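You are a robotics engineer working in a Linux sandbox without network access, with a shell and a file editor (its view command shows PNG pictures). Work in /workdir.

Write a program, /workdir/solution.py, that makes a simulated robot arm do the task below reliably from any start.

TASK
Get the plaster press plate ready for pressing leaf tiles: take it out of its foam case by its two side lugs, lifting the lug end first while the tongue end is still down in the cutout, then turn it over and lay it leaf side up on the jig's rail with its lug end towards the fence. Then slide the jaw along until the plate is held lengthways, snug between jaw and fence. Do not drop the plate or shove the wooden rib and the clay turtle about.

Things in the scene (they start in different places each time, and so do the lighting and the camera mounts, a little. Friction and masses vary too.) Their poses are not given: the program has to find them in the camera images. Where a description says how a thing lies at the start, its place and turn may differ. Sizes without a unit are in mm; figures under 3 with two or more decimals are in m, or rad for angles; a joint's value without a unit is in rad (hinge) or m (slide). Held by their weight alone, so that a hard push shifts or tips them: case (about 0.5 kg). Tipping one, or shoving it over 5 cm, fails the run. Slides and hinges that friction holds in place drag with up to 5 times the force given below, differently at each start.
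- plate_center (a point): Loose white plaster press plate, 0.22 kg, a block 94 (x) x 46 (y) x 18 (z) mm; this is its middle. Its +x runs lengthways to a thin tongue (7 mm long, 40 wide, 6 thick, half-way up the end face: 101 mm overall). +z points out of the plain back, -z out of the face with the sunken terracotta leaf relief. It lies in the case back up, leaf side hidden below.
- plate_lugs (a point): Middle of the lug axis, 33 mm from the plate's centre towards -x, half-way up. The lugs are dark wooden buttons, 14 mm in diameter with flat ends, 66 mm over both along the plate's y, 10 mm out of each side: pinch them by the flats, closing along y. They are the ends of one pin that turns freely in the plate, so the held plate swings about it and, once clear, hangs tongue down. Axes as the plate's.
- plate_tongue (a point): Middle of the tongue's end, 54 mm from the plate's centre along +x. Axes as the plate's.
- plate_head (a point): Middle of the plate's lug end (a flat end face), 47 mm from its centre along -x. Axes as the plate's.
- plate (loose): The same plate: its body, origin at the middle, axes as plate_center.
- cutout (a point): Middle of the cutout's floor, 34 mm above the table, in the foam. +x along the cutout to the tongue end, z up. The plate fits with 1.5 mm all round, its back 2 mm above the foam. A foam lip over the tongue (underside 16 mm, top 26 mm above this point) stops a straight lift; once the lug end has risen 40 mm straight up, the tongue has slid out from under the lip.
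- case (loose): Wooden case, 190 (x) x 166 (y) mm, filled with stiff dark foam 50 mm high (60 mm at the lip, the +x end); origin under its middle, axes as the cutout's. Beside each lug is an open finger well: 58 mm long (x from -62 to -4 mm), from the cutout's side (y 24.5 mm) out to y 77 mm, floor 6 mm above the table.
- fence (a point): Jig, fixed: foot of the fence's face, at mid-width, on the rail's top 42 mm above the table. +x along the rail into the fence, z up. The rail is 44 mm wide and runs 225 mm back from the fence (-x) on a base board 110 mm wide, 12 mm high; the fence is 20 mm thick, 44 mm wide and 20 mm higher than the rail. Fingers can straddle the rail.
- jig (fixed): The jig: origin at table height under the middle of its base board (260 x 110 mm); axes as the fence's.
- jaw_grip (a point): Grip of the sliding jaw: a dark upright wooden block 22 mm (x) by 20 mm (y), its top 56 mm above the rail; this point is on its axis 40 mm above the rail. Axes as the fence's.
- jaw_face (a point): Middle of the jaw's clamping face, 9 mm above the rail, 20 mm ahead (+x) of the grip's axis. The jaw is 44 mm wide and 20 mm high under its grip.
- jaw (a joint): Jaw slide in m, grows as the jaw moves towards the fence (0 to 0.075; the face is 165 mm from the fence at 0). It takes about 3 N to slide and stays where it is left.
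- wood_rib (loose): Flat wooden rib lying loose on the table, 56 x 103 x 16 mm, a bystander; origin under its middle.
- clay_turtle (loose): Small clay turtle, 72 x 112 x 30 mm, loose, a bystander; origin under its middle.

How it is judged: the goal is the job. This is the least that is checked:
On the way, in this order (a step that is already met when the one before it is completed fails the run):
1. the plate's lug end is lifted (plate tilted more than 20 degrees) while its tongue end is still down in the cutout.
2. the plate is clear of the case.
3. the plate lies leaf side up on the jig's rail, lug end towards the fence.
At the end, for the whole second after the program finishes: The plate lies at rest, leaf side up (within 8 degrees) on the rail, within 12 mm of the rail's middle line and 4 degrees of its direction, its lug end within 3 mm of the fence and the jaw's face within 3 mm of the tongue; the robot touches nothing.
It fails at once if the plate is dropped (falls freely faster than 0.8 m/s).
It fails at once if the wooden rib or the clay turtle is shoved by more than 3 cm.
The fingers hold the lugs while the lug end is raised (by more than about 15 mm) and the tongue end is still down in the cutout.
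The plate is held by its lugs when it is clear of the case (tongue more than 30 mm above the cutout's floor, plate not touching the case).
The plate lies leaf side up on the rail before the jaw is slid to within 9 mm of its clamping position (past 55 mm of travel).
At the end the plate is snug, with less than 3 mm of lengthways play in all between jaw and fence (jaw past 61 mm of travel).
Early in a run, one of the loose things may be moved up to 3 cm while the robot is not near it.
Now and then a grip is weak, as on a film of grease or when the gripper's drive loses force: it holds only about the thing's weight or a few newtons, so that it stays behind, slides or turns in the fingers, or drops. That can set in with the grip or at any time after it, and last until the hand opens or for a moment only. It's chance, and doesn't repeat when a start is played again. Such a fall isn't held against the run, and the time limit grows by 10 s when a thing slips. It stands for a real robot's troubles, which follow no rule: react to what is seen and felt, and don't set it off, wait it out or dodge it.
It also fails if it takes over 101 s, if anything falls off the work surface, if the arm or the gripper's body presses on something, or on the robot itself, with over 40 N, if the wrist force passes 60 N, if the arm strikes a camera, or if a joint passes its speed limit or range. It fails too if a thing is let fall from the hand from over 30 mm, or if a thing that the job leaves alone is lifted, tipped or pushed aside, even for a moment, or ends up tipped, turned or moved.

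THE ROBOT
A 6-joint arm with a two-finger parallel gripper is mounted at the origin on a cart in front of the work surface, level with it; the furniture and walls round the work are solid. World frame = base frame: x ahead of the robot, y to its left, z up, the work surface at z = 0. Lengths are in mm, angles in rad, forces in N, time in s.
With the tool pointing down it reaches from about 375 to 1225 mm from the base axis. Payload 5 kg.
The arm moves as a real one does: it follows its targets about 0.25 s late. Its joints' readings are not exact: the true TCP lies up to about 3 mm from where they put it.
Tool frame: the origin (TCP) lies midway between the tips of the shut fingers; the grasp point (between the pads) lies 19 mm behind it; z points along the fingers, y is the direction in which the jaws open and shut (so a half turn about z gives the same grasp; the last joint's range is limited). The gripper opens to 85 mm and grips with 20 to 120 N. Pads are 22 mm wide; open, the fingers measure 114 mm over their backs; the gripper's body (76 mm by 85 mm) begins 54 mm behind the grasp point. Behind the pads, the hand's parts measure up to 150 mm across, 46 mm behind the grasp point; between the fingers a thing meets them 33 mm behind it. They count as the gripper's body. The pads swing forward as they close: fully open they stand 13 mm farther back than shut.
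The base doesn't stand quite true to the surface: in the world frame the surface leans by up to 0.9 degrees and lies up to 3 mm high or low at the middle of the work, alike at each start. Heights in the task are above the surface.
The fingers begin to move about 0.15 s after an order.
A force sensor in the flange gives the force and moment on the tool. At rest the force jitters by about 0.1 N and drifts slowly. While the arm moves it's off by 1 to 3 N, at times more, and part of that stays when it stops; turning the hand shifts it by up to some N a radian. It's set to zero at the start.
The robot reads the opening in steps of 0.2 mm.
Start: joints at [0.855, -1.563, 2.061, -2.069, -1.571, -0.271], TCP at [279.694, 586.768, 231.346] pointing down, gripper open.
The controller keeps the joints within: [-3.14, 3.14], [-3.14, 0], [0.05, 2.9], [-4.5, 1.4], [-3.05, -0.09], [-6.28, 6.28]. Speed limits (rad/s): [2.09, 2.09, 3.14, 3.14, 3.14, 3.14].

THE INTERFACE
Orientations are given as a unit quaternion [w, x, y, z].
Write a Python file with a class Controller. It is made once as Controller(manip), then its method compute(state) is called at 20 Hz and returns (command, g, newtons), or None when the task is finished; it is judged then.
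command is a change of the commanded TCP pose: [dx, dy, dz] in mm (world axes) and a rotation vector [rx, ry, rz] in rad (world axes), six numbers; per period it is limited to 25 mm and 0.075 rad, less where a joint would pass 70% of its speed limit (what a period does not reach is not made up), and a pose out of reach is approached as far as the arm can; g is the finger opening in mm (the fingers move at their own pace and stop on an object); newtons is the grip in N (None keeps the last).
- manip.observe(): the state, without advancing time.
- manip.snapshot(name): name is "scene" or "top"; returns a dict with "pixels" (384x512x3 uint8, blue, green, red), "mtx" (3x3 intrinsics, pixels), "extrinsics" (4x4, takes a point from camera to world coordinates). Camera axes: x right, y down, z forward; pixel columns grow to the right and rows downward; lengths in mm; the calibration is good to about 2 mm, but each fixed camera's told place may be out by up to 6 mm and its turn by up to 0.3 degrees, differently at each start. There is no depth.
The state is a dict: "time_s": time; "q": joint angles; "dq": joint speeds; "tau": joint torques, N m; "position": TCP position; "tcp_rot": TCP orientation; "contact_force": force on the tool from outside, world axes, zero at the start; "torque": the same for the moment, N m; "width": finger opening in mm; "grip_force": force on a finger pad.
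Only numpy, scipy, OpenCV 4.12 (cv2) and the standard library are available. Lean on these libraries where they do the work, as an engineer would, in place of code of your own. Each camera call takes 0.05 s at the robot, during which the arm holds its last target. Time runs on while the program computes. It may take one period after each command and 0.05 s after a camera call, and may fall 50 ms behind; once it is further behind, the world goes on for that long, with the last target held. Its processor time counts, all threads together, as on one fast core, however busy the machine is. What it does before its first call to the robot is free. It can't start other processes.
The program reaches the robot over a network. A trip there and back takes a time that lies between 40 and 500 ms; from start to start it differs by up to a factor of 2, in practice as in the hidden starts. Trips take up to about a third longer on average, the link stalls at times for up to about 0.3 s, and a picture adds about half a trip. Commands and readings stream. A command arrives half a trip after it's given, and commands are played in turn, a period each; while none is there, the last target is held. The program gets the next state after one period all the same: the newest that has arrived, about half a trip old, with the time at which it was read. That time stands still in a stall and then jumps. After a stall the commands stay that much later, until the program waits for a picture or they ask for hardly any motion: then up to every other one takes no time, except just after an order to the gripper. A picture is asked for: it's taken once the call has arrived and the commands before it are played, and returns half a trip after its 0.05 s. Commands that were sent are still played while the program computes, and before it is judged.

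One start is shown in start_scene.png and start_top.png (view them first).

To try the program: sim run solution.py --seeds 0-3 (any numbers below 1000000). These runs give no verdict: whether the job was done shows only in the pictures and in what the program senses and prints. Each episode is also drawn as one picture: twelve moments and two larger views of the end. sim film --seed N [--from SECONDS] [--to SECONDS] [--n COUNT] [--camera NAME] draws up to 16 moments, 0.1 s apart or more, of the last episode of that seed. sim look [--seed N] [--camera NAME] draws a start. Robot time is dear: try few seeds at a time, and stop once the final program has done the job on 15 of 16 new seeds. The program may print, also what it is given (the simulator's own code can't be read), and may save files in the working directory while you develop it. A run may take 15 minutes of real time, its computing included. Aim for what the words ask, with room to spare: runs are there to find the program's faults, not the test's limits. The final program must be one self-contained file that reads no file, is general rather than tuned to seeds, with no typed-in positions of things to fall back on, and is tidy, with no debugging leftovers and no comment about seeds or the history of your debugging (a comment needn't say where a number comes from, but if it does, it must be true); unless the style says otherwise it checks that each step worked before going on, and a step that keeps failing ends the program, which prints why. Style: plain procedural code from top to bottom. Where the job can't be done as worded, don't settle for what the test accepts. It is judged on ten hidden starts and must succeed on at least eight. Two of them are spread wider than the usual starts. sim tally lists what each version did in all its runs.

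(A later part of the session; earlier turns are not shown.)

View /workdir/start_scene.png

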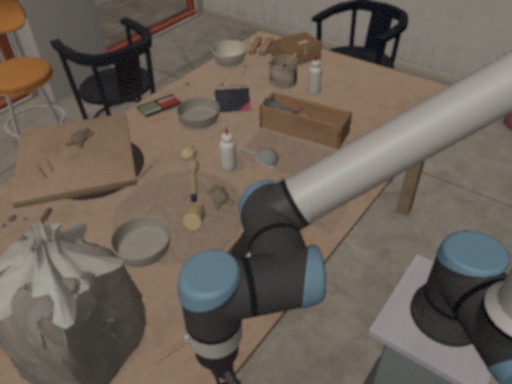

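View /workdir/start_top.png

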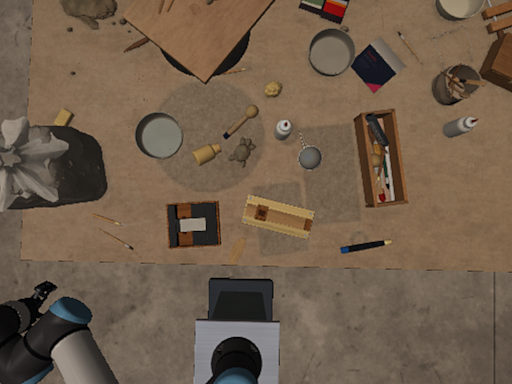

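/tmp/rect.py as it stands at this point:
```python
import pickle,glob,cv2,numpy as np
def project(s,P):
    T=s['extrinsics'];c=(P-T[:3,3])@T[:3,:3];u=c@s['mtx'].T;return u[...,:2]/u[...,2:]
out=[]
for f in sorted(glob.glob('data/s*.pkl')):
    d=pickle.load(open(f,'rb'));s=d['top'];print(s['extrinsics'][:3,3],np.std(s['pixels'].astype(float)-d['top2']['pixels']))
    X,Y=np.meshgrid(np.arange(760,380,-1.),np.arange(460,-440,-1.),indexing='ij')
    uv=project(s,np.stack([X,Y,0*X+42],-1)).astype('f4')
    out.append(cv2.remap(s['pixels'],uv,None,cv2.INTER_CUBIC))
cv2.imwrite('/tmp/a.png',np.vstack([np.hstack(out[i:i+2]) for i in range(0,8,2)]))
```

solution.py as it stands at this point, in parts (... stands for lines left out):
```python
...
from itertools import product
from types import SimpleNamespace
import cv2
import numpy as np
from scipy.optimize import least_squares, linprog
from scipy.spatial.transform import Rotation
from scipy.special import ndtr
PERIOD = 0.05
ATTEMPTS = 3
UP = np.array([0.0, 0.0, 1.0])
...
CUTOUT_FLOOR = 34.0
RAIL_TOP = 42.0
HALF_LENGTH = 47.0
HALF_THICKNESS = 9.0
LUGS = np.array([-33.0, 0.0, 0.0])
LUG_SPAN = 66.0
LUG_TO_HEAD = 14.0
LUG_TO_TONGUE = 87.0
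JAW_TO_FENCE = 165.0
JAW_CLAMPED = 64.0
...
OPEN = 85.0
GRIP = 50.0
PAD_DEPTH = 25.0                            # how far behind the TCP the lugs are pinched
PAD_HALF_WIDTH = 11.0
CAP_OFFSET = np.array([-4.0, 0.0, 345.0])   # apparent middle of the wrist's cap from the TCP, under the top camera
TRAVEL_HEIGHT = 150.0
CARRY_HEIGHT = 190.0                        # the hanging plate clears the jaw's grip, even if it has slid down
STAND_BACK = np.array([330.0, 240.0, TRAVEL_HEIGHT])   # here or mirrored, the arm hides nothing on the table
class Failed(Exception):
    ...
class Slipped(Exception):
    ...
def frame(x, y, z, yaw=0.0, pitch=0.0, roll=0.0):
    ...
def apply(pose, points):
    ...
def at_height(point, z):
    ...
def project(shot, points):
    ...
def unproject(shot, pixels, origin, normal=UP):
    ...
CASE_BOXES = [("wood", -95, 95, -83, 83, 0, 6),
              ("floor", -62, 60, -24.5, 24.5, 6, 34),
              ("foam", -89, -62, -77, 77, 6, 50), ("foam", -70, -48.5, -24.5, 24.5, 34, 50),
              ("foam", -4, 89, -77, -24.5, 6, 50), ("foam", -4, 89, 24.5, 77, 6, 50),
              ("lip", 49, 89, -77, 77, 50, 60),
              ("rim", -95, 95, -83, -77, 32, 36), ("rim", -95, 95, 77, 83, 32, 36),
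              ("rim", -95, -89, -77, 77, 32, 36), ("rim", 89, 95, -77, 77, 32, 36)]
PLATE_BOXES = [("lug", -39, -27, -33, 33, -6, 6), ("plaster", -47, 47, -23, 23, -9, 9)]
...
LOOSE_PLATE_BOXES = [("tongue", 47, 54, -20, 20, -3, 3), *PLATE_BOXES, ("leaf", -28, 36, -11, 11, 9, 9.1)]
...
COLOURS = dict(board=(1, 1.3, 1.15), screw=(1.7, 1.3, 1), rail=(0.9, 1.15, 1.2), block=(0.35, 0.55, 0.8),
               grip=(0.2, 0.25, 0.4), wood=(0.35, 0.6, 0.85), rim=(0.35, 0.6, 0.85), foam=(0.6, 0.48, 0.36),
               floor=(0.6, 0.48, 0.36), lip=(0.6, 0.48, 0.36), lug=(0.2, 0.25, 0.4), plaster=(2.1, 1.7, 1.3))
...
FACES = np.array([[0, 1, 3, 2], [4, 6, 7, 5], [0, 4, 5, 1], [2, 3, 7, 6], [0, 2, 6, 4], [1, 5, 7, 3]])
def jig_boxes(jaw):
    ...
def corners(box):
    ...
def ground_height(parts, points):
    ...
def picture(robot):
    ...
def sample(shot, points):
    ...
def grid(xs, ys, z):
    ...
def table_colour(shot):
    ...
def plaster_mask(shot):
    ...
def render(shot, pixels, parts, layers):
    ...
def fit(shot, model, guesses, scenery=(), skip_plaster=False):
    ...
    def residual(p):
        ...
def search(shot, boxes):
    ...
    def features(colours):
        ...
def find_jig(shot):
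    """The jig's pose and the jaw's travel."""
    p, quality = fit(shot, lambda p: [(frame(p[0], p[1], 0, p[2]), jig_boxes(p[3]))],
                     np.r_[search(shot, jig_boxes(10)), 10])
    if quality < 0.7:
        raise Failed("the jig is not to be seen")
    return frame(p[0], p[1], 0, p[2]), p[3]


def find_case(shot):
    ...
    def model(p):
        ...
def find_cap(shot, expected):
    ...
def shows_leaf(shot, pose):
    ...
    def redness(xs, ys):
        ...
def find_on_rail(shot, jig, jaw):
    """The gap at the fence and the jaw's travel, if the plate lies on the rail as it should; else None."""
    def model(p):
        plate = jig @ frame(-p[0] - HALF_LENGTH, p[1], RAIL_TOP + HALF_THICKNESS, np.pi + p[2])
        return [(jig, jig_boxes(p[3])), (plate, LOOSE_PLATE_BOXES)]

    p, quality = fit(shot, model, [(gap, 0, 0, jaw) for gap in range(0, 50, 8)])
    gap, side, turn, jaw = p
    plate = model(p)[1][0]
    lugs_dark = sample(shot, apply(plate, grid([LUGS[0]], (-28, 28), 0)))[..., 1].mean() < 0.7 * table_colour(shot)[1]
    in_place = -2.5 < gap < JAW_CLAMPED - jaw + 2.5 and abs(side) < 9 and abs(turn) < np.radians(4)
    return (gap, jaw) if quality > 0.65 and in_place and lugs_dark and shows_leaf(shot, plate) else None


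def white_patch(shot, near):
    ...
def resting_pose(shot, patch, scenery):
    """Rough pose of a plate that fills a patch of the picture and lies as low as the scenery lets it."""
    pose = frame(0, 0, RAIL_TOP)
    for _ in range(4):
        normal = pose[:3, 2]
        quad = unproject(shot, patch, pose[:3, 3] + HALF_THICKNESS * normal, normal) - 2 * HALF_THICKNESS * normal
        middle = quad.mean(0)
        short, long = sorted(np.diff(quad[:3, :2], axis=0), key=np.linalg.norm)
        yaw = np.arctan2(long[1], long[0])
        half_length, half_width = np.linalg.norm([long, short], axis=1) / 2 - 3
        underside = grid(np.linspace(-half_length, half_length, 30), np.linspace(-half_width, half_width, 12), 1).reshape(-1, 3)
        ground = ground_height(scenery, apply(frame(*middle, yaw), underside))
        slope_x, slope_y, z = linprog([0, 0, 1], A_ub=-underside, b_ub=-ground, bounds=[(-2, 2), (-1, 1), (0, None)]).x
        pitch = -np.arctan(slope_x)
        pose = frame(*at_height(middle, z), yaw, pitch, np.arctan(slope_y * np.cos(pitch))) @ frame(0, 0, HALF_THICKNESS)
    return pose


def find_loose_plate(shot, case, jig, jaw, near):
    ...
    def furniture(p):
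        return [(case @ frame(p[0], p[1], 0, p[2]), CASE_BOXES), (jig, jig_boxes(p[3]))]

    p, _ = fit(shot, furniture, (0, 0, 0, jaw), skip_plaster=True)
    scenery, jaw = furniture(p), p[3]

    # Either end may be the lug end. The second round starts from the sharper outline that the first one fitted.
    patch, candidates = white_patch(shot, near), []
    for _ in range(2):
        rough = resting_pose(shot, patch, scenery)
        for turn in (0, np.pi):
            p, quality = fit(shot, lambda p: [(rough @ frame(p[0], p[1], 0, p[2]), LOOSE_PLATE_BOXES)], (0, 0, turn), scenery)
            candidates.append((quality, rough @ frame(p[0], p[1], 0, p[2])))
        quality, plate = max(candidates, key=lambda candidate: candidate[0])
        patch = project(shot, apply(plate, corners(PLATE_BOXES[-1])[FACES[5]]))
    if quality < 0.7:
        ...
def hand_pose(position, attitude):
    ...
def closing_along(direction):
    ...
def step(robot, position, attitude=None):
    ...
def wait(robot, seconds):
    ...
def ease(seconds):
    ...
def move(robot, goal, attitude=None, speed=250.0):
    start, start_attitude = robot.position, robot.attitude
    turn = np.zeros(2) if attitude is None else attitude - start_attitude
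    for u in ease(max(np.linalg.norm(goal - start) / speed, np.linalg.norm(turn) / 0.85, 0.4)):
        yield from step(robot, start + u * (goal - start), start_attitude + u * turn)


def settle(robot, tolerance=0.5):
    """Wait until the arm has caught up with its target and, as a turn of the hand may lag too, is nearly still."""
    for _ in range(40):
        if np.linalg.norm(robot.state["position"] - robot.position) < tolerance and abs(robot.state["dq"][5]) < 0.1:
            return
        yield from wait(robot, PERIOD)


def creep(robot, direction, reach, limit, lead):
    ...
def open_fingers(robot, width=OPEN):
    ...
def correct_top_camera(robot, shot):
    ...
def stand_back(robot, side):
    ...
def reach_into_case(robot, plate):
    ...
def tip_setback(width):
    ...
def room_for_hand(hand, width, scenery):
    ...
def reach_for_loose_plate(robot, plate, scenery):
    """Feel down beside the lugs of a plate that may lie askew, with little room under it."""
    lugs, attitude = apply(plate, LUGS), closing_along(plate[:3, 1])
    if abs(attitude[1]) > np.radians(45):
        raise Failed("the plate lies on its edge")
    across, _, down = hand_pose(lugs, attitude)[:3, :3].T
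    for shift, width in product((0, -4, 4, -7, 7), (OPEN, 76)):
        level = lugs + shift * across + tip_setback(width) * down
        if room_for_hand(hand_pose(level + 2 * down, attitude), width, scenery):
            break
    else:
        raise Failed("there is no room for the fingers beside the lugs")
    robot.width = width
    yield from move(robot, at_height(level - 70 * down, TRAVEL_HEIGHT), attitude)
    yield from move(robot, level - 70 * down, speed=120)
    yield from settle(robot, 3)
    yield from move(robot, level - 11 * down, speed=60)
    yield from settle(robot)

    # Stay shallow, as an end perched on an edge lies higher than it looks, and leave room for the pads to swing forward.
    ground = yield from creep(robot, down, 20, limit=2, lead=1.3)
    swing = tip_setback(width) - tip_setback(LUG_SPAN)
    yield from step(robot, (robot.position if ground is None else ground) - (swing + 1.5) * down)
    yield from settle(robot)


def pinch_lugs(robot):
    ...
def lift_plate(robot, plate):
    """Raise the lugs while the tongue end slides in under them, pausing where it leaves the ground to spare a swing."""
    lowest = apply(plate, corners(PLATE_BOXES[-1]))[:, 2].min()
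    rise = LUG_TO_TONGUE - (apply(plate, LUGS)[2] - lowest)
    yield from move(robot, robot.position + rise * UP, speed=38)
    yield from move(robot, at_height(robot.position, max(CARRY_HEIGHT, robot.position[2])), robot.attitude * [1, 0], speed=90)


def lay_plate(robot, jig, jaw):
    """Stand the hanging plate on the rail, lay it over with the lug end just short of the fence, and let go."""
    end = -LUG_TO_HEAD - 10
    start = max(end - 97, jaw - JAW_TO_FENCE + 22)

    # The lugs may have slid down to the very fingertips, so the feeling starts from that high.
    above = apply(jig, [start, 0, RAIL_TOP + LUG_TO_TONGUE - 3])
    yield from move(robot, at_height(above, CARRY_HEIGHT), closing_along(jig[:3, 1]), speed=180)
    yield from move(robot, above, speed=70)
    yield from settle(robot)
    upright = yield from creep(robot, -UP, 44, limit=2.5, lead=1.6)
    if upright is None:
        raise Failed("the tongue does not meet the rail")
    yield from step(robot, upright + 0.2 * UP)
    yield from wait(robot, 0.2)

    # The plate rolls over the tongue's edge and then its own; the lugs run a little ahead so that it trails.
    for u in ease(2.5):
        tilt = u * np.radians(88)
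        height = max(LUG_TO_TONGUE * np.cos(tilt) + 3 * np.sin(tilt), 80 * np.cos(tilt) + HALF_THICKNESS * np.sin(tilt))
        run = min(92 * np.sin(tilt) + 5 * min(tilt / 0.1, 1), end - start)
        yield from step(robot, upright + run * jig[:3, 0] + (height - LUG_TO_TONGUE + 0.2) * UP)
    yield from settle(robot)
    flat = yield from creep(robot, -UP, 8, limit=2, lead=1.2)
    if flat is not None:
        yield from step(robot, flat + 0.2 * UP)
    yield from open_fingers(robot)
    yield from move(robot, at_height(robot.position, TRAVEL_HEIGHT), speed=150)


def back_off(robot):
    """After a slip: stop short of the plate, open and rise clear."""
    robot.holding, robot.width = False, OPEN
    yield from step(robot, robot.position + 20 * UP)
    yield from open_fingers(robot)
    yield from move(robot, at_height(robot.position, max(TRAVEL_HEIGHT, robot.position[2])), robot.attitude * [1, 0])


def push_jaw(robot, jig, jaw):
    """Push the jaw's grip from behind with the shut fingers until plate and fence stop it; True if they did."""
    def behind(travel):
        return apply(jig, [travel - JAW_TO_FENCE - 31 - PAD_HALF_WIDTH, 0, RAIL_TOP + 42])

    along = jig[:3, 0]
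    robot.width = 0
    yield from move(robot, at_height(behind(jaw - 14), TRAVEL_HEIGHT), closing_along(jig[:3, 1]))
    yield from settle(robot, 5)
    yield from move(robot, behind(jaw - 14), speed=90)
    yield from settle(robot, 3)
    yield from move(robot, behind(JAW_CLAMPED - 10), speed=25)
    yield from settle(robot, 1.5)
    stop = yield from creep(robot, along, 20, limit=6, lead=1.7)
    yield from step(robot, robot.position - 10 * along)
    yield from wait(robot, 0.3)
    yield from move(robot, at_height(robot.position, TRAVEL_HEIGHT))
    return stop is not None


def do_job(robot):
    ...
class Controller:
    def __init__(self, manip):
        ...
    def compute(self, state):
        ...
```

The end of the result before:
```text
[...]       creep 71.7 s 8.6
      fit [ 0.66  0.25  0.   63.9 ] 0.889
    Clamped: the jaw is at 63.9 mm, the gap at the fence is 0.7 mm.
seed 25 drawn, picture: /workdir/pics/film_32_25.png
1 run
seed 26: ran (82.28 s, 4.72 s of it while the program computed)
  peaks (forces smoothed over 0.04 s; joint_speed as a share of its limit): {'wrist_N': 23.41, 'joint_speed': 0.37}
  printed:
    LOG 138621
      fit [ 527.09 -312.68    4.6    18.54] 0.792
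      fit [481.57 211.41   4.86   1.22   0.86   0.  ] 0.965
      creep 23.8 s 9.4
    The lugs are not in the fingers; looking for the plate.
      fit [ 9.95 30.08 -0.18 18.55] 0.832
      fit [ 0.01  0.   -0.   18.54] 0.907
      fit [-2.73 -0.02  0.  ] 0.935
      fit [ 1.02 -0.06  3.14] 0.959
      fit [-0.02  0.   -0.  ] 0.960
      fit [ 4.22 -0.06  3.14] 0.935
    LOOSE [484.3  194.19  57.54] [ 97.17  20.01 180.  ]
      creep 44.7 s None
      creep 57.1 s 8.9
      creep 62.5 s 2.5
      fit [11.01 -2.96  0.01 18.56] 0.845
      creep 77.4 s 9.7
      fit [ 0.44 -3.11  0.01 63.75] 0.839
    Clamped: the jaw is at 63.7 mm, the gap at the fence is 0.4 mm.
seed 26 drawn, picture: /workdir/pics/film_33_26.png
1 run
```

```bash
cd /workdir; python3 - <<'E'
s=open('solution.py').read()
def rep(a,b):
    global s
    assert s.count(a)==1,a
    s=s.replace(a,b)
rep("creep(robot, down, 20,","creep(robot, down, 22,")
rep('''    if quality < 0.7:
        raise Failed("the jig''','''    if quality < 0.6:
        raise Failed("the jig''')
rep("quality > 0.65 and","quality > 0.6 and")
rep('''    end = -LUG_TO_HEAD - 10
    start = max(end - 97,''','''    end = -LUG_TO_HEAD - 10
    roll, lead = 92.0, 5.0      # the lugs' run as the plate rolls over, and a little more so that the tongue trails
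    start = max(end - roll - lead,''')
rep("# The plate rolls over the tongue's edge and then its own; the lugs run a little ahead so that it trails.","# The plate rolls first over the tongue's edge, then over its own.")
rep("92 * np.sin(tilt) + 5 * min","roll * np.sin(tilt) + lead * min")
s=s.replace("roll, lead = 92.0, 5.0 ","sweep, drag = 92.0, 5.0").replace("end - roll - lead","end - sweep - drag").replace("roll * np.sin(tilt) + lead * min","sweep * np.sin(tilt) + drag * min")
rep('''    """Raise the lugs while the tongue end slides in under them, pausing where it leaves the ground to spare a swing."""''','''    """Raise the lugs as the tongue end slides in under them, slowing where it lifts off so that it does not swing."""''')
rep('''    yield from move(robot, at_height(robot.position, max(CARRY_HEIGHT, robot.position[2])), robot.attitude * [1, 0], speed=90)''','''    yield from rise_to(robot, CARRY_HEIGHT, speed=90)''')
rep('''    yield from move(robot, at_height(robot.position, max(TRAVEL_HEIGHT, robot.position[2])), robot.attitude * [1, 0])''','''    yield from rise_to(robot, TRAVEL_HEIGHT)''')
rep("yield from move(robot, at_height(robot.position, TRAVEL_HEIGHT), speed=150)","yield from rise_to(robot, TRAVEL_HEIGHT)")
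rep("yield from move(robot, at_height(robot.position, TRAVEL_HEIGHT))","yield from rise_to(robot, TRAVEL_HEIGHT)")
rep("def settle(",'''def rise_to(robot, height, speed=150.0):
    """Go straight up to at least a height, levelling the hand."""
    yield from move(robot, at_height(robot.position, max(height, robot.position[2])), robot.attitude * [1, 0], speed)


def settle(''')
rep('''    """Wait until the arm has caught up with its target and, as a turn of the hand may lag too, is nearly still."""''','''    """Wait until the arm has caught up with its target and the hand has stopped turning."""''')
rep('''            p, quality = fit(shot, lambda p: [(rough @ frame(p[0], p[1], 0, p[2]), LOOSE_PLATE_BOXES)], (0, 0, turn), scenery)''','''            p, quality = fit(shot, lambda p: [(rough @ frame(p[0], p[1], 0, p[2]), LOOSE_PLATE_BOXES)],
                             (0, 0, turn), scenery)''')
rep('''        underside = grid(np.linspace(-half_length, half_length, 30), np.linspace(-half_width, half_width, 12), 1).reshape(-1, 3)
''','''
        # Of the planes that pass above the ground all over the footprint, take the lowest at the middle.
        underside = grid(half_length * np.linspace(-1, 1, 30), half_width * np.linspace(-1, 1, 12), 1).reshape(-1, 3)
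''')
open('solution.py','w').write(s)
E
awk 'length>122{print FILENAME": "FNR": "length}' solution.py; sed -n '245,600p' solution.py
```

```bash
cd /workdir; sim run solution.py --seeds 200-207
```

```text
    p, quality = fit(shot, lambda p: [(frame(p[0], p[1], 0, p[2]), jig_boxes(p[3]))],
                     np.r_[search(shot, jig_boxes(10)), 10])
    if quality < 0.6:
        raise Failed("the jig is not to be seen")
    return frame(p[0], p[1], 0, p[2]), p[3]


def find_case(shot):
    """The poses of the case and of the plate in its cutout."""
    def model(p):
        case = frame(p[0], p[1], 0, p[2])
        return [(case, CASE_BOXES), (case @ frame(p[3], p[4], CUTOUT_FLOOR + HALF_THICKNESS, p[5]), PLATE_BOXES)]

    p, quality = fit(shot, model, np.r_[search(shot, CASE_BOXES + PLATE_BOXES), 0, 0, 0])
    if quality < 0.85:
        raise Failed("the case with the plate in it is not to be seen")
    return [pose for pose, _ in model(p)]


def find_cap(shot, expected):
    """Where the picture puts the round blue cap on top of the wrist."""
    zoom = 4
    blue, _, red = cv2.split(shot["pixels"].astype(np.float32))
    blueness = cv2.resize((blue - red) / (blue + red + 40), None, fx=zoom, fy=zoom)
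    col, row = np.round((project(shot, expected) + 0.5) * zoom).astype(int)
    level = np.median(blueness[row - 20:row + 20, col - 20:col + 20])
    contours, _ = cv2.findContours((blueness > level / 2).astype(np.uint8), cv2.RETR_EXTERNAL, cv2.CHAIN_APPROX_NONE)
    rim = max(contours, key=lambda contour: cv2.pointPolygonTest(contour, (float(col), float(row)), True))
    centre, axes, _ = cv2.fitEllipse(rim)
    seen = unproject(shot, (np.array(centre) + 0.5) / zoom - 0.5, expected)
    if min(axes) < 0.9 * max(axes) or np.linalg.norm(seen - expected) > 25:
        raise Failed("the wrist's cap is not to be seen")
    return seen


def shows_leaf(shot, pose):
    """Whether the plate's upper face (+z of the pose) is white with a red middle."""
    def redness(xs, ys):
        blue, _, red = sample(shot, apply(pose, grid(xs, ys, HALF_THICKNESS))).mean((0, 1)) / table_colour(shot)
        return red / blue

    middle, border = redness(range(-20, 25, 3), (-4, 0, 4)), redness(range(-40, 41, 4), (-18, 18))
    return border < 1 and middle > 1.25 * border


def find_on_rail(shot, jig, jaw):
    """The gap at the fence and the jaw's travel, if the plate lies on the rail as it should; else None."""
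    def model(p):
        plate = jig @ frame(-p[0] - HALF_LENGTH, p[1], RAIL_TOP + HALF_THICKNESS, np.pi + p[2])
        return [(jig, jig_boxes(p[3])), (plate, LOOSE_PLATE_BOXES)]

    p, quality = fit(shot, model, [(gap, 0, 0, jaw) for gap in range(0, 50, 8)])
    gap, side, turn, jaw = p
    plate = model(p)[1][0]
    lugs_dark = sample(shot, apply(plate, grid([LUGS[0]], (-28, 28), 0)))[..., 1].mean() < 0.7 * table_colour(shot)[1]
    in_place = -2.5 < gap < JAW_CLAMPED - jaw + 2.5 and abs(side) < 9 and abs(turn) < np.radians(4)
    return (gap, jaw) if quality > 0.6 and in_place and lugs_dark and shows_leaf(shot, plate) else None


def white_patch(shot, near):
    """The corners, in pixels, of the plate-sized white patch nearest to a point."""
    _, labels, stats, centres = cv2.connectedComponentsWithStats(plaster_mask(shot))
    area = stats[:, cv2.CC_STAT_AREA]
    distance = np.where((area > 90) & (area < 600), np.linalg.norm(unproject(shot, centres, near) - near, axis=1), np.inf)
    label = distance.argmin()
    if distance[label] > 300:
        raise Failed("the plate is not to be seen")
    return cv2.boxPoints(cv2.minAreaRect(cv2.findNonZero((labels == label).astype(np.uint8))))


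def resting_pose(shot, patch, scenery):
    """Rough pose of a plate that fills a patch of the picture and lies as low as the scenery lets it."""
    pose = frame(0, 0, RAIL_TOP)
    for _ in range(4):
        normal = pose[:3, 2]
        quad = unproject(shot, patch, pose[:3, 3] + HALF_THICKNESS * normal, normal) - 2 * HALF_THICKNESS * normal
        middle = quad.mean(0)
        short, long = sorted(np.diff(quad[:3, :2], axis=0), key=np.linalg.norm)
        yaw = np.arctan2(long[1], long[0])
        half_length, half_width = np.linalg.norm([long, short], axis=1) / 2 - 3

        # Of the planes that pass above the ground all over the footprint, take the lowest at the middle.
        underside = grid(half_length * np.linspace(-1, 1, 30), half_width * np.linspace(-1, 1, 12), 1).reshape(-1, 3)
        ground = ground_height(scenery, apply(frame(*middle, yaw), underside))
        slope_x, slope_y, z = linprog([0, 0, 1], A_ub=-underside, b_ub=-ground, bounds=[(-2, 2), (-1, 1), (0, None)]).x
        pitch = -np.arctan(slope_x)
        pose = frame(*at_height(middle, z), yaw, pitch, np.arctan(slope_y * np.cos(pitch))) @ frame(0, 0, HALF_THICKNESS)
    return pose


def find_loose_plate(shot, case, jig, jaw, near):
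    """The pose of the plate however it has come to lie, the case's pose and the jaw's travel."""
    def furniture(p):
        return [(case @ frame(p[0], p[1], 0, p[2]), CASE_BOXES), (jig, jig_boxes(p[3]))]

    p, _ = fit(shot, furniture, (0, 0, 0, jaw), skip_plaster=True)
    scenery, jaw = furniture(p), p[3]

    # Either end may be the lug end. The second round starts from the sharper outline that the first one fitted.
    patch, candidates = white_patch(shot, near), []
    for _ in range(2):
        rough = resting_pose(shot, patch, scenery)
        for turn in (0, np.pi):
            p, quality = fit(shot, lambda p: [(rough @ frame(p[0], p[1], 0, p[2]), LOOSE_PLATE_BOXES)],
                             (0, 0, turn), scenery)
            candidates.append((quality, rough @ frame(p[0], p[1], 0, p[2])))
        quality, plate = max(candidates, key=lambda candidate: candidate[0])
        patch = project(shot, apply(plate, corners(PLATE_BOXES[-1])[FACES[5]]))
    if quality < 0.7:
        raise Failed("cannot make out how the plate lies")
    if shows_leaf(shot, plate):
        plate = plate @ frame(0, 0, 0, roll=np.pi)
    return plate, scenery[0][0], jaw


# ---------------------------------------------------------------- motion
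# The hand points down; its attitude is (yaw, roll), the roll tipping the direction in which it closes.

def hand_pose(position, attitude):
    return frame(*position, attitude[0], roll=np.pi + attitude[1])


def closing_along(direction):
    return np.array([np.arctan2(direction[1], direction[0]) + np.pi / 2, -np.arcsin(direction[2])])


def step(robot, position, attitude=None):
    """Command one period's motion; raises Slipped if the lugs have left the fingers."""
    if robot.holding and abs(robot.state["width"] - LUG_SPAN) > 4:
        raise Slipped
    attitude = robot.attitude if attitude is None else attitude
    turn = hand_pose(position, attitude)[:3, :3] @ hand_pose(position, robot.attitude)[:3, :3].T
    command = np.r_[position - robot.position, Rotation.from_matrix(turn).as_rotvec()]
    robot.position, robot.attitude = position, attitude
    yield command


def wait(robot, seconds):
    for _ in range(round(seconds / PERIOD)):
        yield from step(robot, robot.position)


def ease(seconds):
    """Progress from 0 to 1, one value per period, starting and ending at rest."""
    return (1 - np.cos(np.linspace(0, np.pi, int(seconds / PERIOD) + 2)[1:])) / 2


def move(robot, goal, attitude=None, speed=250.0):
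    start, start_attitude = robot.position, robot.attitude
    turn = np.zeros(2) if attitude is None else attitude - start_attitude
    for u in ease(max(np.linalg.norm(goal - start) / speed, np.linalg.norm(turn) / 0.85, 0.4)):
        yield from step(robot, start + u * (goal - start), start_attitude + u * turn)


def rise_to(robot, height, speed=150.0):
    """Go straight up to at least a height, levelling the hand."""
    yield from move(robot, at_height(robot.position, max(height, robot.position[2])), robot.attitude * [1, 0], speed)


def settle(robot, tolerance=0.5):
    """Wait until the arm has caught up with its target and the hand has stopped turning."""
    for _ in range(40):
        if np.linalg.norm(robot.state["position"] - robot.position) < tolerance and abs(robot.state["dq"][5]) < 0.1:
            return
        yield from wait(robot, PERIOD)


def creep(robot, direction, reach, limit, lead):
    """Inch along until the opposing force has grown by `limit`; returns where that was, or None.

    The arm is stiff and its readings are late, so the target is kept within `lead` of the last
    reading. That sets the pace and bounds the force, also when the link stalls.
    """
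    start, forces = robot.position, []
    for _ in range(5):
        yield from wait(robot, PERIOD)
        forces.append(robot.state["contact_force"])
    for _ in range(round(reach / PERIOD)):
        if (np.mean(forces, axis=0) - robot.state["contact_force"]) @ direction > limit:
            return start + direction * ((robot.state["position"] - start) @ direction)
        if (robot.state["position"] - start) @ direction > reach:
            break
        room = lead - (robot.position - robot.state["position"]) @ direction
        yield from step(robot, robot.position + direction * np.clip(room, 0, lead / 10))
    return None


def open_fingers(robot, width=OPEN):
    robot.holding, robot.width = False, width
    for _ in range(40):
        yield from wait(robot, PERIOD)
        if robot.state["width"] > width - 3:
            return
    raise Failed("the fingers do not open")


# ---------------------------------------------------------------- the steps of the job

def correct_top_camera(robot, shot):
    """Stand the wrist straight under the top camera, and shift the camera so that it agrees with the arm."""
    yield from move(robot, at_height(shot["extrinsics"][:3, 3], TRAVEL_HEIGHT))
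    yield from settle(robot, 0.2)
    cap = robot.position + CAP_OFFSET
    robot.camera_shift = cap - find_cap(picture(robot), cap)


def stand_back(robot, side):
    """Clear the camera's view, to the left if `side` is positive, else to the right."""
    yield from move(robot, STAND_BACK * [1, np.copysign(1, side), 1])
    yield from settle(robot, 15)


def reach_into_case(robot, plate):
    """Lower the open fingers into the wells beside the lugs."""
    lugs = apply(plate, LUGS)
    yield from move(robot, at_height(lugs, 110), closing_along(plate[:3, 1]))
    yield from settle(robot, 3)
    yield from move(robot, lugs - PAD_DEPTH * UP, speed=70)
    yield from settle(robot)


def tip_setback(width):
    """How far the fingertips stand behind the TCP."""
    return 13 * (width / OPEN) ** 2.8


def room_for_hand(hand, width, scenery):
    """Whether the fingers and the parts behind them stay above the table, the case and the jig."""
    sides = np.array([-1, 1])[:, None]
    fingers = grid((-13, 0, 13), (sides * (width / 2 + np.array([-2, 7, 16]))).ravel(), -tip_setback(width))
    body = grid(range(-40, 41, 10), range(-75, 76, 10), -60)
    points = apply(hand, np.vstack([fingers.reshape(-1, 3), body.reshape(-1, 3)]))
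    return (points[:, 2] > ground_height(scenery, points)).all()


def reach_for_loose_plate(robot, plate, scenery):
    """Feel down beside the lugs of a plate that may lie askew, with little room under it."""
    lugs, attitude = apply(plate, LUGS), closing_along(plate[:3, 1])
    if abs(attitude[1]) > np.radians(45):
        raise Failed("the plate lies on its edge")
    across, _, down = hand_pose(lugs, attitude)[:3, :3].T
    for shift, width in product((0, -4, 4, -7, 7), (OPEN, 76)):
        level = lugs + shift * across + tip_setback(width) * down
        if room_for_hand(hand_pose(level + 2 * down, attitude), width, scenery):
            break
    else:
        raise Failed("there is no room for the fingers beside the lugs")
    robot.width = width
    yield from move(robot, at_height(level - 70 * down, TRAVEL_HEIGHT), attitude)
    yield from move(robot, level - 70 * down, speed=120)
    yield from settle(robot, 3)
    yield from move(robot, level - 11 * down, speed=60)
    yield from settle(robot)

    # Stay shallow, as an end perched on an edge lies higher than it looks, and leave room for the pads to swing forward.
    ground = yield from creep(robot, down, 22, limit=2, lead=1.3)
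    swing = tip_setback(width) - tip_setback(LUG_SPAN)
    yield from step(robot, (robot.position if ground is None else ground) - (swing + 1.5) * down)
    yield from settle(robot)


def pinch_lugs(robot):
    """Close gently on the lugs. The order is too wide to catch the plate's body, should they get away."""
    opening = robot.width
    for _ in range(ATTEMPTS):
        for width in np.arange(opening, LUG_SPAN - 12, -2):
            robot.width = width
            yield from wait(robot, PERIOD)
        for _ in range(30):
            yield from wait(robot, PERIOD)
            if robot.state["grip_force"] > GRIP / 2:
                robot.holding = True
                return
        if robot.state["width"] < LUG_SPAN - 4:
            raise Slipped
        print("The grip does not build up; pinching again.")
        yield from open_fingers(robot, opening)
    raise Failed("the fingers do not grip")


def lift_plate(robot, plate):
    """Raise the lugs as the tongue end slides in under them, slowing where it lifts off so that it does not swing."""
    lowest = apply(plate, corners(PLATE_BOXES[-1]))[:, 2].min()
    rise = LUG_TO_TONGUE - (apply(plate, LUGS)[2] - lowest)
    yield from move(robot, robot.position + rise * UP, speed=38)
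    yield from rise_to(robot, CARRY_HEIGHT, speed=90)


def lay_plate(robot, jig, jaw):
    """Stand the hanging plate on the rail, lay it over with the lug end just short of the fence, and let go."""
    end = -LUG_TO_HEAD - 10
    sweep, drag = 92.0, 5.0     # the lugs' run as the plate rolls over, and a little more so that the tongue trails
    start = max(end - sweep - drag, jaw - JAW_TO_FENCE + 22)

    # The lugs may have slid down to the very fingertips, so the feeling starts from that high.
    above = apply(jig, [start, 0, RAIL_TOP + LUG_TO_TONGUE - 3])
    yield from move(robot, at_height(above, CARRY_HEIGHT), closing_along(jig[:3, 1]), speed=180)
    yield from move(robot, above, speed=70)
    yield from settle(robot)
    upright = yield from creep(robot, -UP, 44, limit=2.5, lead=1.6)
    if upright is None:
        raise Failed("the tongue does not meet the rail")
    yield from step(robot, upright + 0.2 * UP)
    yield from wait(robot, 0.2)

    # The plate rolls first over the tongue's edge, then over its own.
    for u in ease(2.5):
        tilt = u * np.radians(88)
        height = max(LUG_TO_TONGUE * np.cos(tilt) + 3 * np.sin(tilt), 80 * np.cos(tilt) + HALF_THICKNESS * np.sin(tilt))
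        run = min(sweep * np.sin(tilt) + drag * min(tilt / 0.1, 1), end - start)
        yield from step(robot, upright + run * jig[:3, 0] + (height - LUG_TO_TONGUE + 0.2) * UP)
    yield from settle(robot)
    flat = yield from creep(robot, -UP, 8, limit=2, lead=1.2)
    if flat is not None:
        yield from step(robot, flat + 0.2 * UP)
    yield from open_fingers(robot)
    yield from rise_to(robot, TRAVEL_HEIGHT)


def back_off(robot):
    """After a slip: stop short of the plate, open and rise clear."""
    robot.holding, robot.width = False, OPEN
    yield from step(robot, robot.position + 20 * UP)
    yield from open_fingers(robot)
    yield from rise_to(robot, TRAVEL_HEIGHT)


def push_jaw(robot, jig, jaw):
    """Push the jaw's grip from behind with the shut fingers until plate and fence stop it; True if they did."""
    def behind(travel):
        return apply(jig, [travel - JAW_TO_FENCE - 31 - PAD_HALF_WIDTH, 0, RAIL_TOP + 42])

    along = jig[:3, 0]
    robot.width = 0
    yield from move(robot, at_height(behind(jaw - 14), TRAVEL_HEIGHT), closing_along(jig[:3, 1]))
    yield from settle(robot, 5)
    yield from move(robot, behind(jaw - 14), speed=90)
    yield from settle(robot, 3)
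    yield from move(robot, behind(JAW_CLAMPED - 10), speed=25)
    yield from settle(robot, 1.5)
    stop = yield from creep(robot, along, 20, limit=6, lead=1.7)
    yield from step(robot, robot.position - 10 * along)
    yield from wait(robot, 0.3)
    yield from rise_to(robot, TRAVEL_HEIGHT)
    return stop is not None


def do_job(robot):
    # Find the jig, and correct the camera against the arm.
    shot = picture(robot)
    jig, jaw = find_jig(shot)
    yield from correct_top_camera(robot, shot)
    jig = frame(*robot.camera_shift) @ jig

    # The case is loose, so it is measured just before the hand goes in.
    yield from stand_back(robot, -jig[1, 3])
```

```text
seed 200: ran (51.63 s, 2.8 s of it while the program computed)
  peaks (forces smoothed over 0.04 s; joint_speed as a share of its limit): {'wrist_N': 22.04, 'joint_speed': 0.37}
  printed:
    Clamped: the jaw is at 64.1 mm, the gap at the fence is -0.5 mm.
seed 201: ran (52.43 s, 2.87 s of it while the program computed)
  peaks (forces smoothed over 0.04 s; joint_speed as a share of its limit): {'wrist_N': 33.1, 'joint_speed': 0.36}
  printed:
    Clamped: the jaw is at 63.8 mm, the gap at the fence is 0.6 mm.
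seed 202: ran (51.55 s, 2.77 s of it while the program computed)
  peaks (forces smoothed over 0.04 s; joint_speed as a share of its limit): {'wrist_N': 31.06, 'joint_speed': 0.42}
  printed:
    Clamped: the jaw is at 62.7 mm, the gap at the fence is 0.7 mm.
seed 203: ran (57.16 s, 2.95 s of it while the program computed)
  peaks (forces smoothed over 0.04 s; joint_speed as a share of its limit): {'wrist_N': 30.39, 'joint_speed': 0.37}
  printed:
    Clamped: the jaw is at 63.3 mm, the gap at the fence is 0.2 mm.
seed 204: ran (56.01 s, 3.58 s of it while the program computed)
  peaks (forces smoothed over 0.04 s; joint_speed as a share of its limit): {'wrist_N': 24.33, 'joint_speed': 0.37}
  printed:
    Clamped: the jaw is at 63.4 mm, the gap at the fence is 0.6 mm.
seed 205: ran (53.01 s, 2.84 s of it while the program computed)
  peaks (forces smoothed over 0.04 s; joint_speed as a share of its limit): {'wrist_N': 26.83, 'joint_speed': 0.37}
  printed:
    Clamped: the jaw is at 64.3 mm, the gap at the fence is 0.0 mm.
seed 206: ran (54.57 s, 2.73 s of it while the program computed)
  peaks (forces smoothed over 0.04 s; joint_speed as a share of its limit): {'wrist_N': 32.71, 'joint_speed': 0.42}
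  printed:
    Clamped: the jaw is at 64.5 mm, the gap at the fence is -0.3 mm.
seed 207: ran (51.21 s, 3.39 s of it while the program computed)
  peaks (forces smoothed over 0.04 s; joint_speed as a share of its limit): {'wrist_N': 36.55, 'joint_speed': 0.4}
  printed:
    Clamped: the jaw is at 64.0 mm, the gap at the fence is -0.1 mm.
seed 200 drawn, picture: /workdir/pics/film_41_200.png
seed 201 drawn, picture: /workdir/pics/film_41_201.png
seed 202 drawn, picture: /workdir/pics/film_41_202.png
seed 203 drawn, picture: /workdir/pics/film_41_203.png
seed 204 drawn, picture: /workdir/pics/film_41_204.png
seed 205 drawn, picture: /workdir/pics/film_41_205.png
seed 206 drawn, picture: /workdir/pics/film_41_206.png
seed 207 drawn, picture: /workdir/pics/film_41_207.png
8 run
```

```bash
cd /workdir; sim run solution.py --seeds 208-215 | grep -v drawn; python3 - <<'E'
import cv2,glob,numpy as np
I=[]
for s in range(200,216):
    im=cv2.imread(sorted(glob.glob(f'pics/film_*_{s}.png'))[-1])[835:1005,130:450]
    im=cv2.resize(im,None,fx=1.5,fy=1.5,interpolation=cv2.INTER_CUBIC);cv2.putText(im,str(s),(5,20),0,.7,(0,255,255),2);I.append(im)
cv2.imwrite('/tmp/a.png',np.vstack([np.hstack(I[i:i+4]) for i in range(0,16,4)]))
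E
```

View /tmp/a.png

```text
seed 208: ran (54.99 s, 3.34 s of it while the program computed)
  peaks (forces smoothed over 0.04 s; joint_speed as a share of its limit): {'wrist_N': 46.33, 'joint_speed': 0.41}
  printed:
    Clamped: the jaw is at 63.7 mm, the gap at the fence is -0.3 mm.
seed 209: ran (52.94 s, 3.67 s of it while the program computed)
  peaks (forces smoothed over 0.04 s; joint_speed as a share of its limit): {'wrist_N': 36.36, 'joint_speed': 0.38}
  printed:
    Clamped: the jaw is at 63.9 mm, the gap at the fence is 0.3 mm.
seed 210: ran (52.93 s, 3.17 s of it while the program computed)
  peaks (forces smoothed over 0.04 s; joint_speed as a share of its limit): {'wrist_N': 37.38, 'joint_speed': 0.41}
  printed:
    Clamped: the jaw is at 63.5 mm, the gap at the fence is 0.1 mm.
seed 211: ran (53.56 s, 3.17 s of it while the program computed)
  peaks (forces smoothed over 0.04 s; joint_speed as a share of its limit): {'wrist_N': 25.12, 'joint_speed': 0.36}
  printed:
    Clamped: the jaw is at 64.2 mm, the gap at the fence is -0.1 mm.
seed 212: ran (50.35 s, 2.88 s of it while the program computed)
  peaks (forces smoothed over 0.04 s; joint_speed as a share of its limit): {'wrist_N': 30.2, 'joint_speed': 0.4}
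  printed:
    Clamped: the jaw is at 63.5 mm, the gap at the fence is 0.1 mm.
seed 213: ran (51.93 s, 3.08 s of it while the program computed)
  peaks (forces smoothed over 0.04 s; joint_speed as a share of its limit): {'wrist_N': 34.01, 'joint_speed': 0.39}
  printed:
    Clamped: the jaw is at 64.5 mm, the gap at the fence is -0.4 mm.
seed 214: ran (56.28 s, 3.02 s of it while the program computed)
  peaks (forces smoothed over 0.04 s; joint_speed as a share of its limit): {'wrist_N': 26.41, 'joint_speed': 0.41}
  printed:
    Clamped: the jaw is at 62.8 mm, the gap at the fence is 0.7 mm.
seed 215: ran (57.74 s, 2.89 s of it while the program computed)
  peaks (forces smoothed over 0.04 s; joint_speed as a share of its limit): {'wrist_N': 27.44, 'joint_speed': 0.39}
  printed:
    Clamped: the jaw is at 63.5 mm, the gap at the fence is 0.2 mm.
8 run
```

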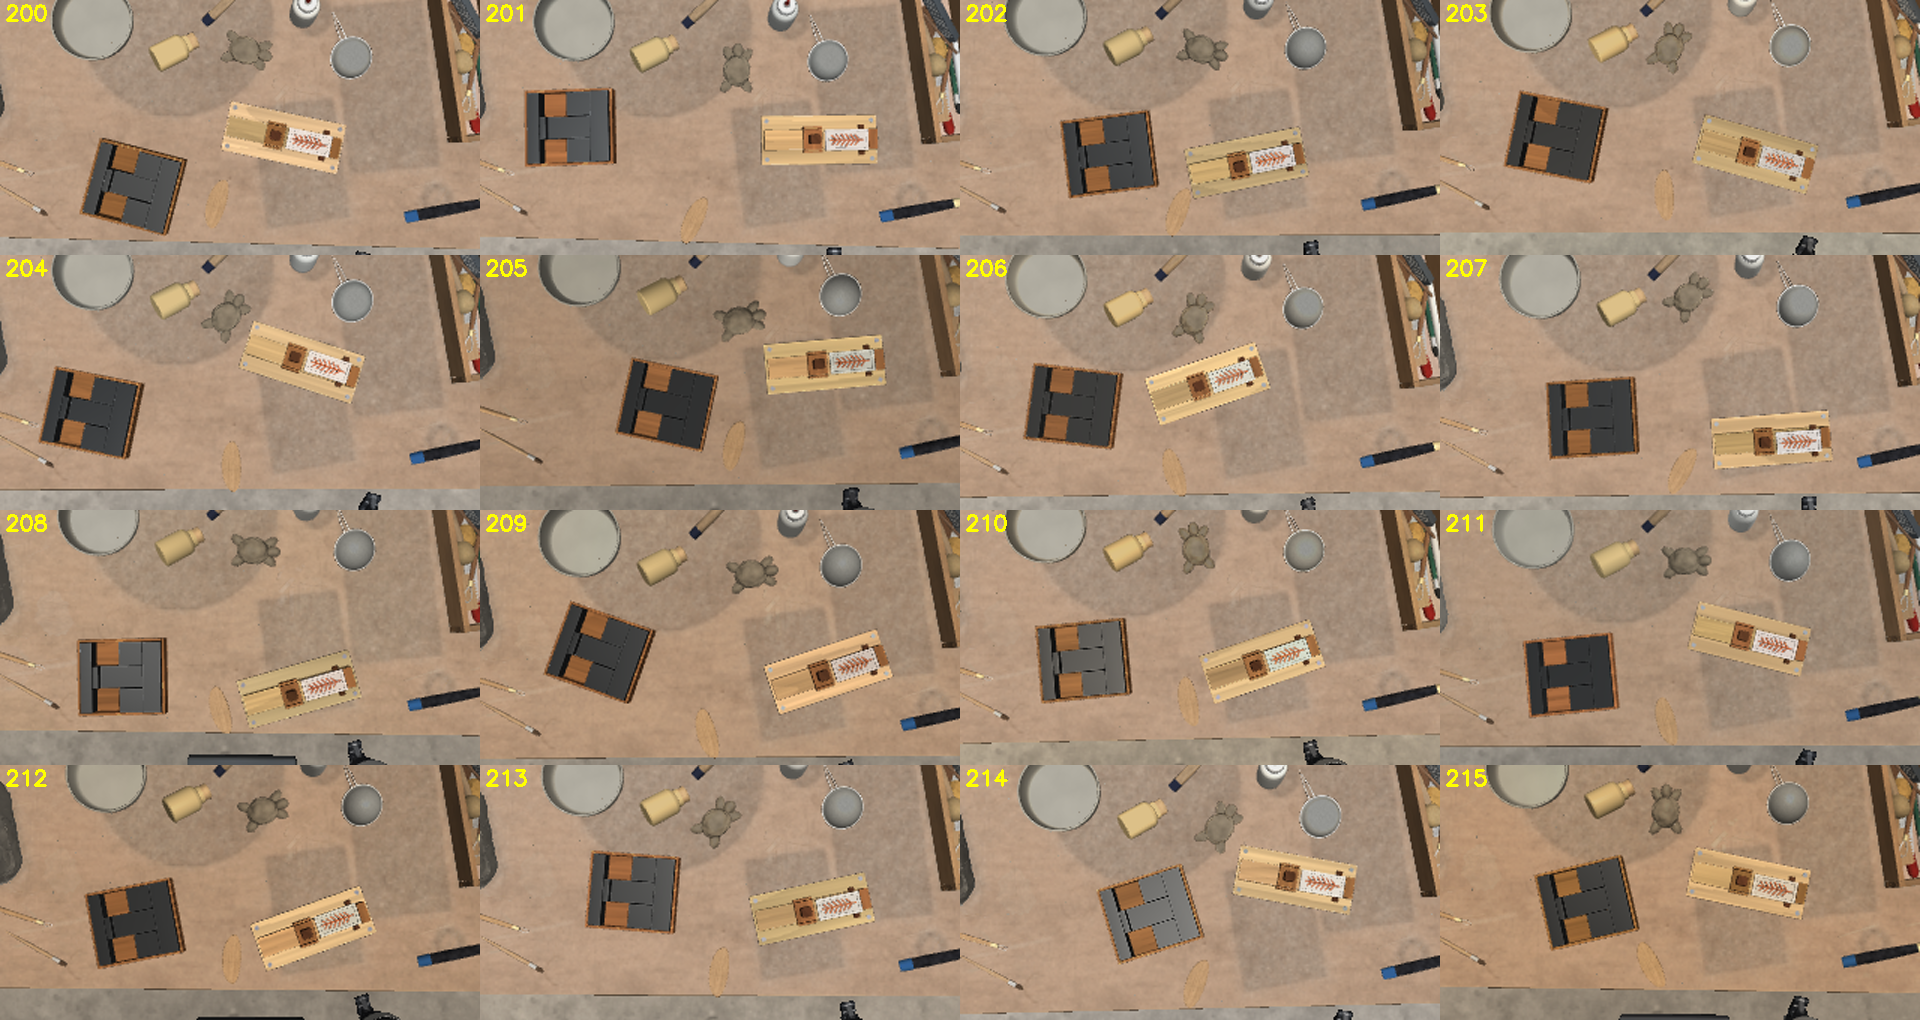

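```bash
cd /workdir; sim film --seed 208 --from 13.5 --to 18.5 --n 8; sim tally; mkdir -p scratch; mv t_*.py dev.py v1.py vis.py exp1.py snap.py show.py summ.py mk*.sh data looks scratch/; rm -rf __pycache__; ls
```

View /workdir/pics/part_0_208.png

```text
picture: /workdir/pics/part_1_208.png
versions 1-4: 19 runs
version 5, dev.py: 4 runs, on seeds 10-13; peak wrist force 40 N, highest fall 0 mm, largest shift of a thing to be left alone 0 mm
version 6, t_a.py: 1 runs, on seeds 20; peak wrist force 34 N, highest fall 2 mm, largest shift of a thing to be left alone 0 mm
version 7, t_b.py: 1 runs, on seeds 13; peak wrist force 38 N, highest fall 6 mm, largest shift of a thing to be left alone 0 mm
version 8, t_c.py: 1 runs, on seeds 22; peak wrist force 13 N, highest fall 4 mm, largest shift of a thing to be left alone 0 mm
version 9, t_d.py: 1 runs, on seeds 23; peak wrist force 22 N, highest fall 8 mm, largest shift of a thing to be left alone 0 mm
version 10, t_e.py: 1 runs, on seeds 24; peak wrist force 16 N, highest fall 2 mm, largest shift of a thing to be left alone 0 mm
version 11, t_f.py: 1 runs, on seeds 25; peak wrist force 67 N, highest fall 0 mm, largest shift of a thing to be left alone 0 mm
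version 12, t_g.py: 1 runs, on seeds 22; peak wrist force 24 N, highest fall 4 mm, largest shift of a thing to be left alone 0 mm
version 13, t_e.py: 1 runs, on seeds 24; peak wrist force 29 N, highest fall 2 mm, largest shift of a thing to be left alone 0 mm
version 14, t_f.py: 1 runs, on seeds 25; peak wrist force 26 N, highest fall 12 mm, largest shift of a thing to be left alone 0 mm
version 15, t_h.py: 1 runs, on seeds 26; peak wrist force 23 N, highest fall 6 mm, largest shift of a thing to be left alone 0 mm
version 16, solution.py as it stands: 16 runs, on seeds 200-215; peak wrist force 46 N, highest fall 0 mm, largest shift of a thing to be left alone 0 mm
pics
scratch
solution.py
start_scene.png
start_top.png
```

```text
The path /workdir/pics/part_0_208.png does not exist. Please provide a valid path.
```

View /workdir/pics/part_1_208.png

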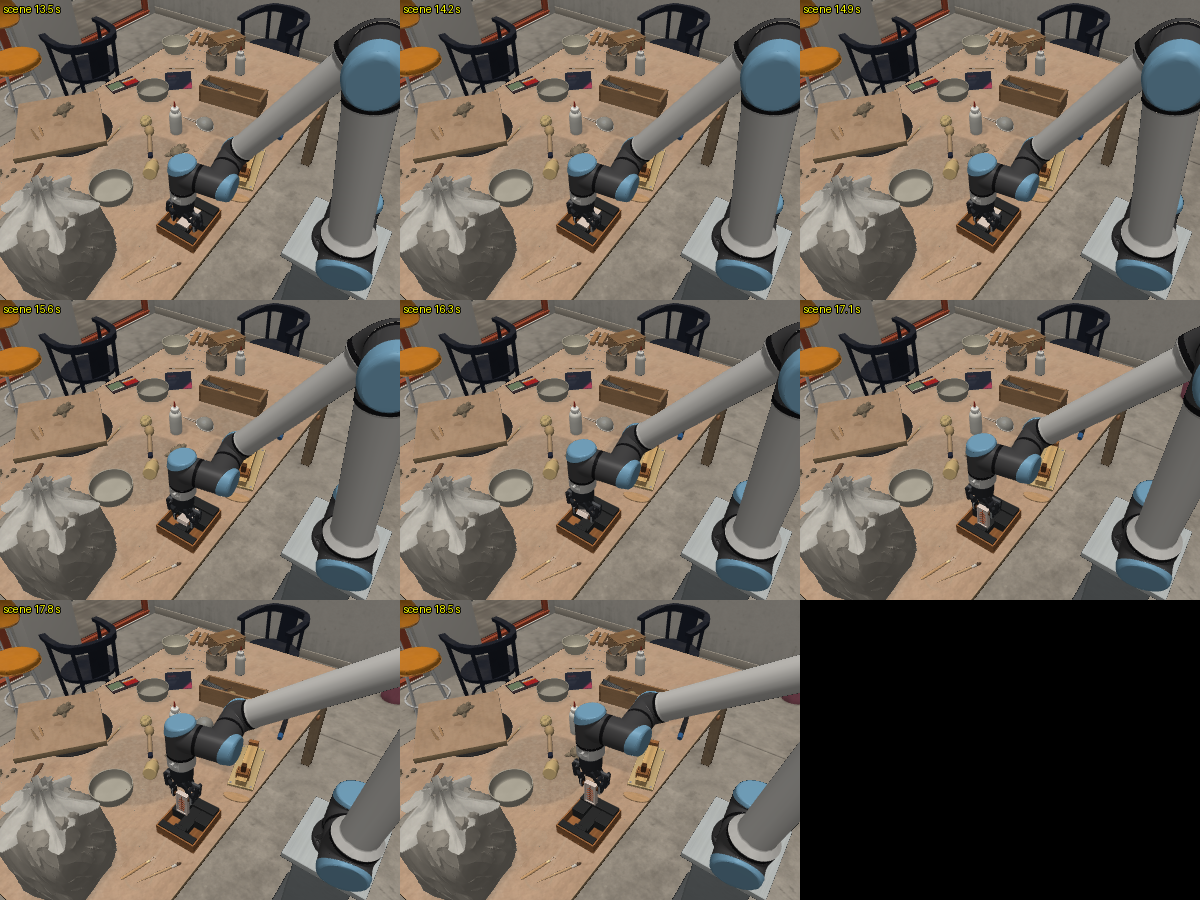

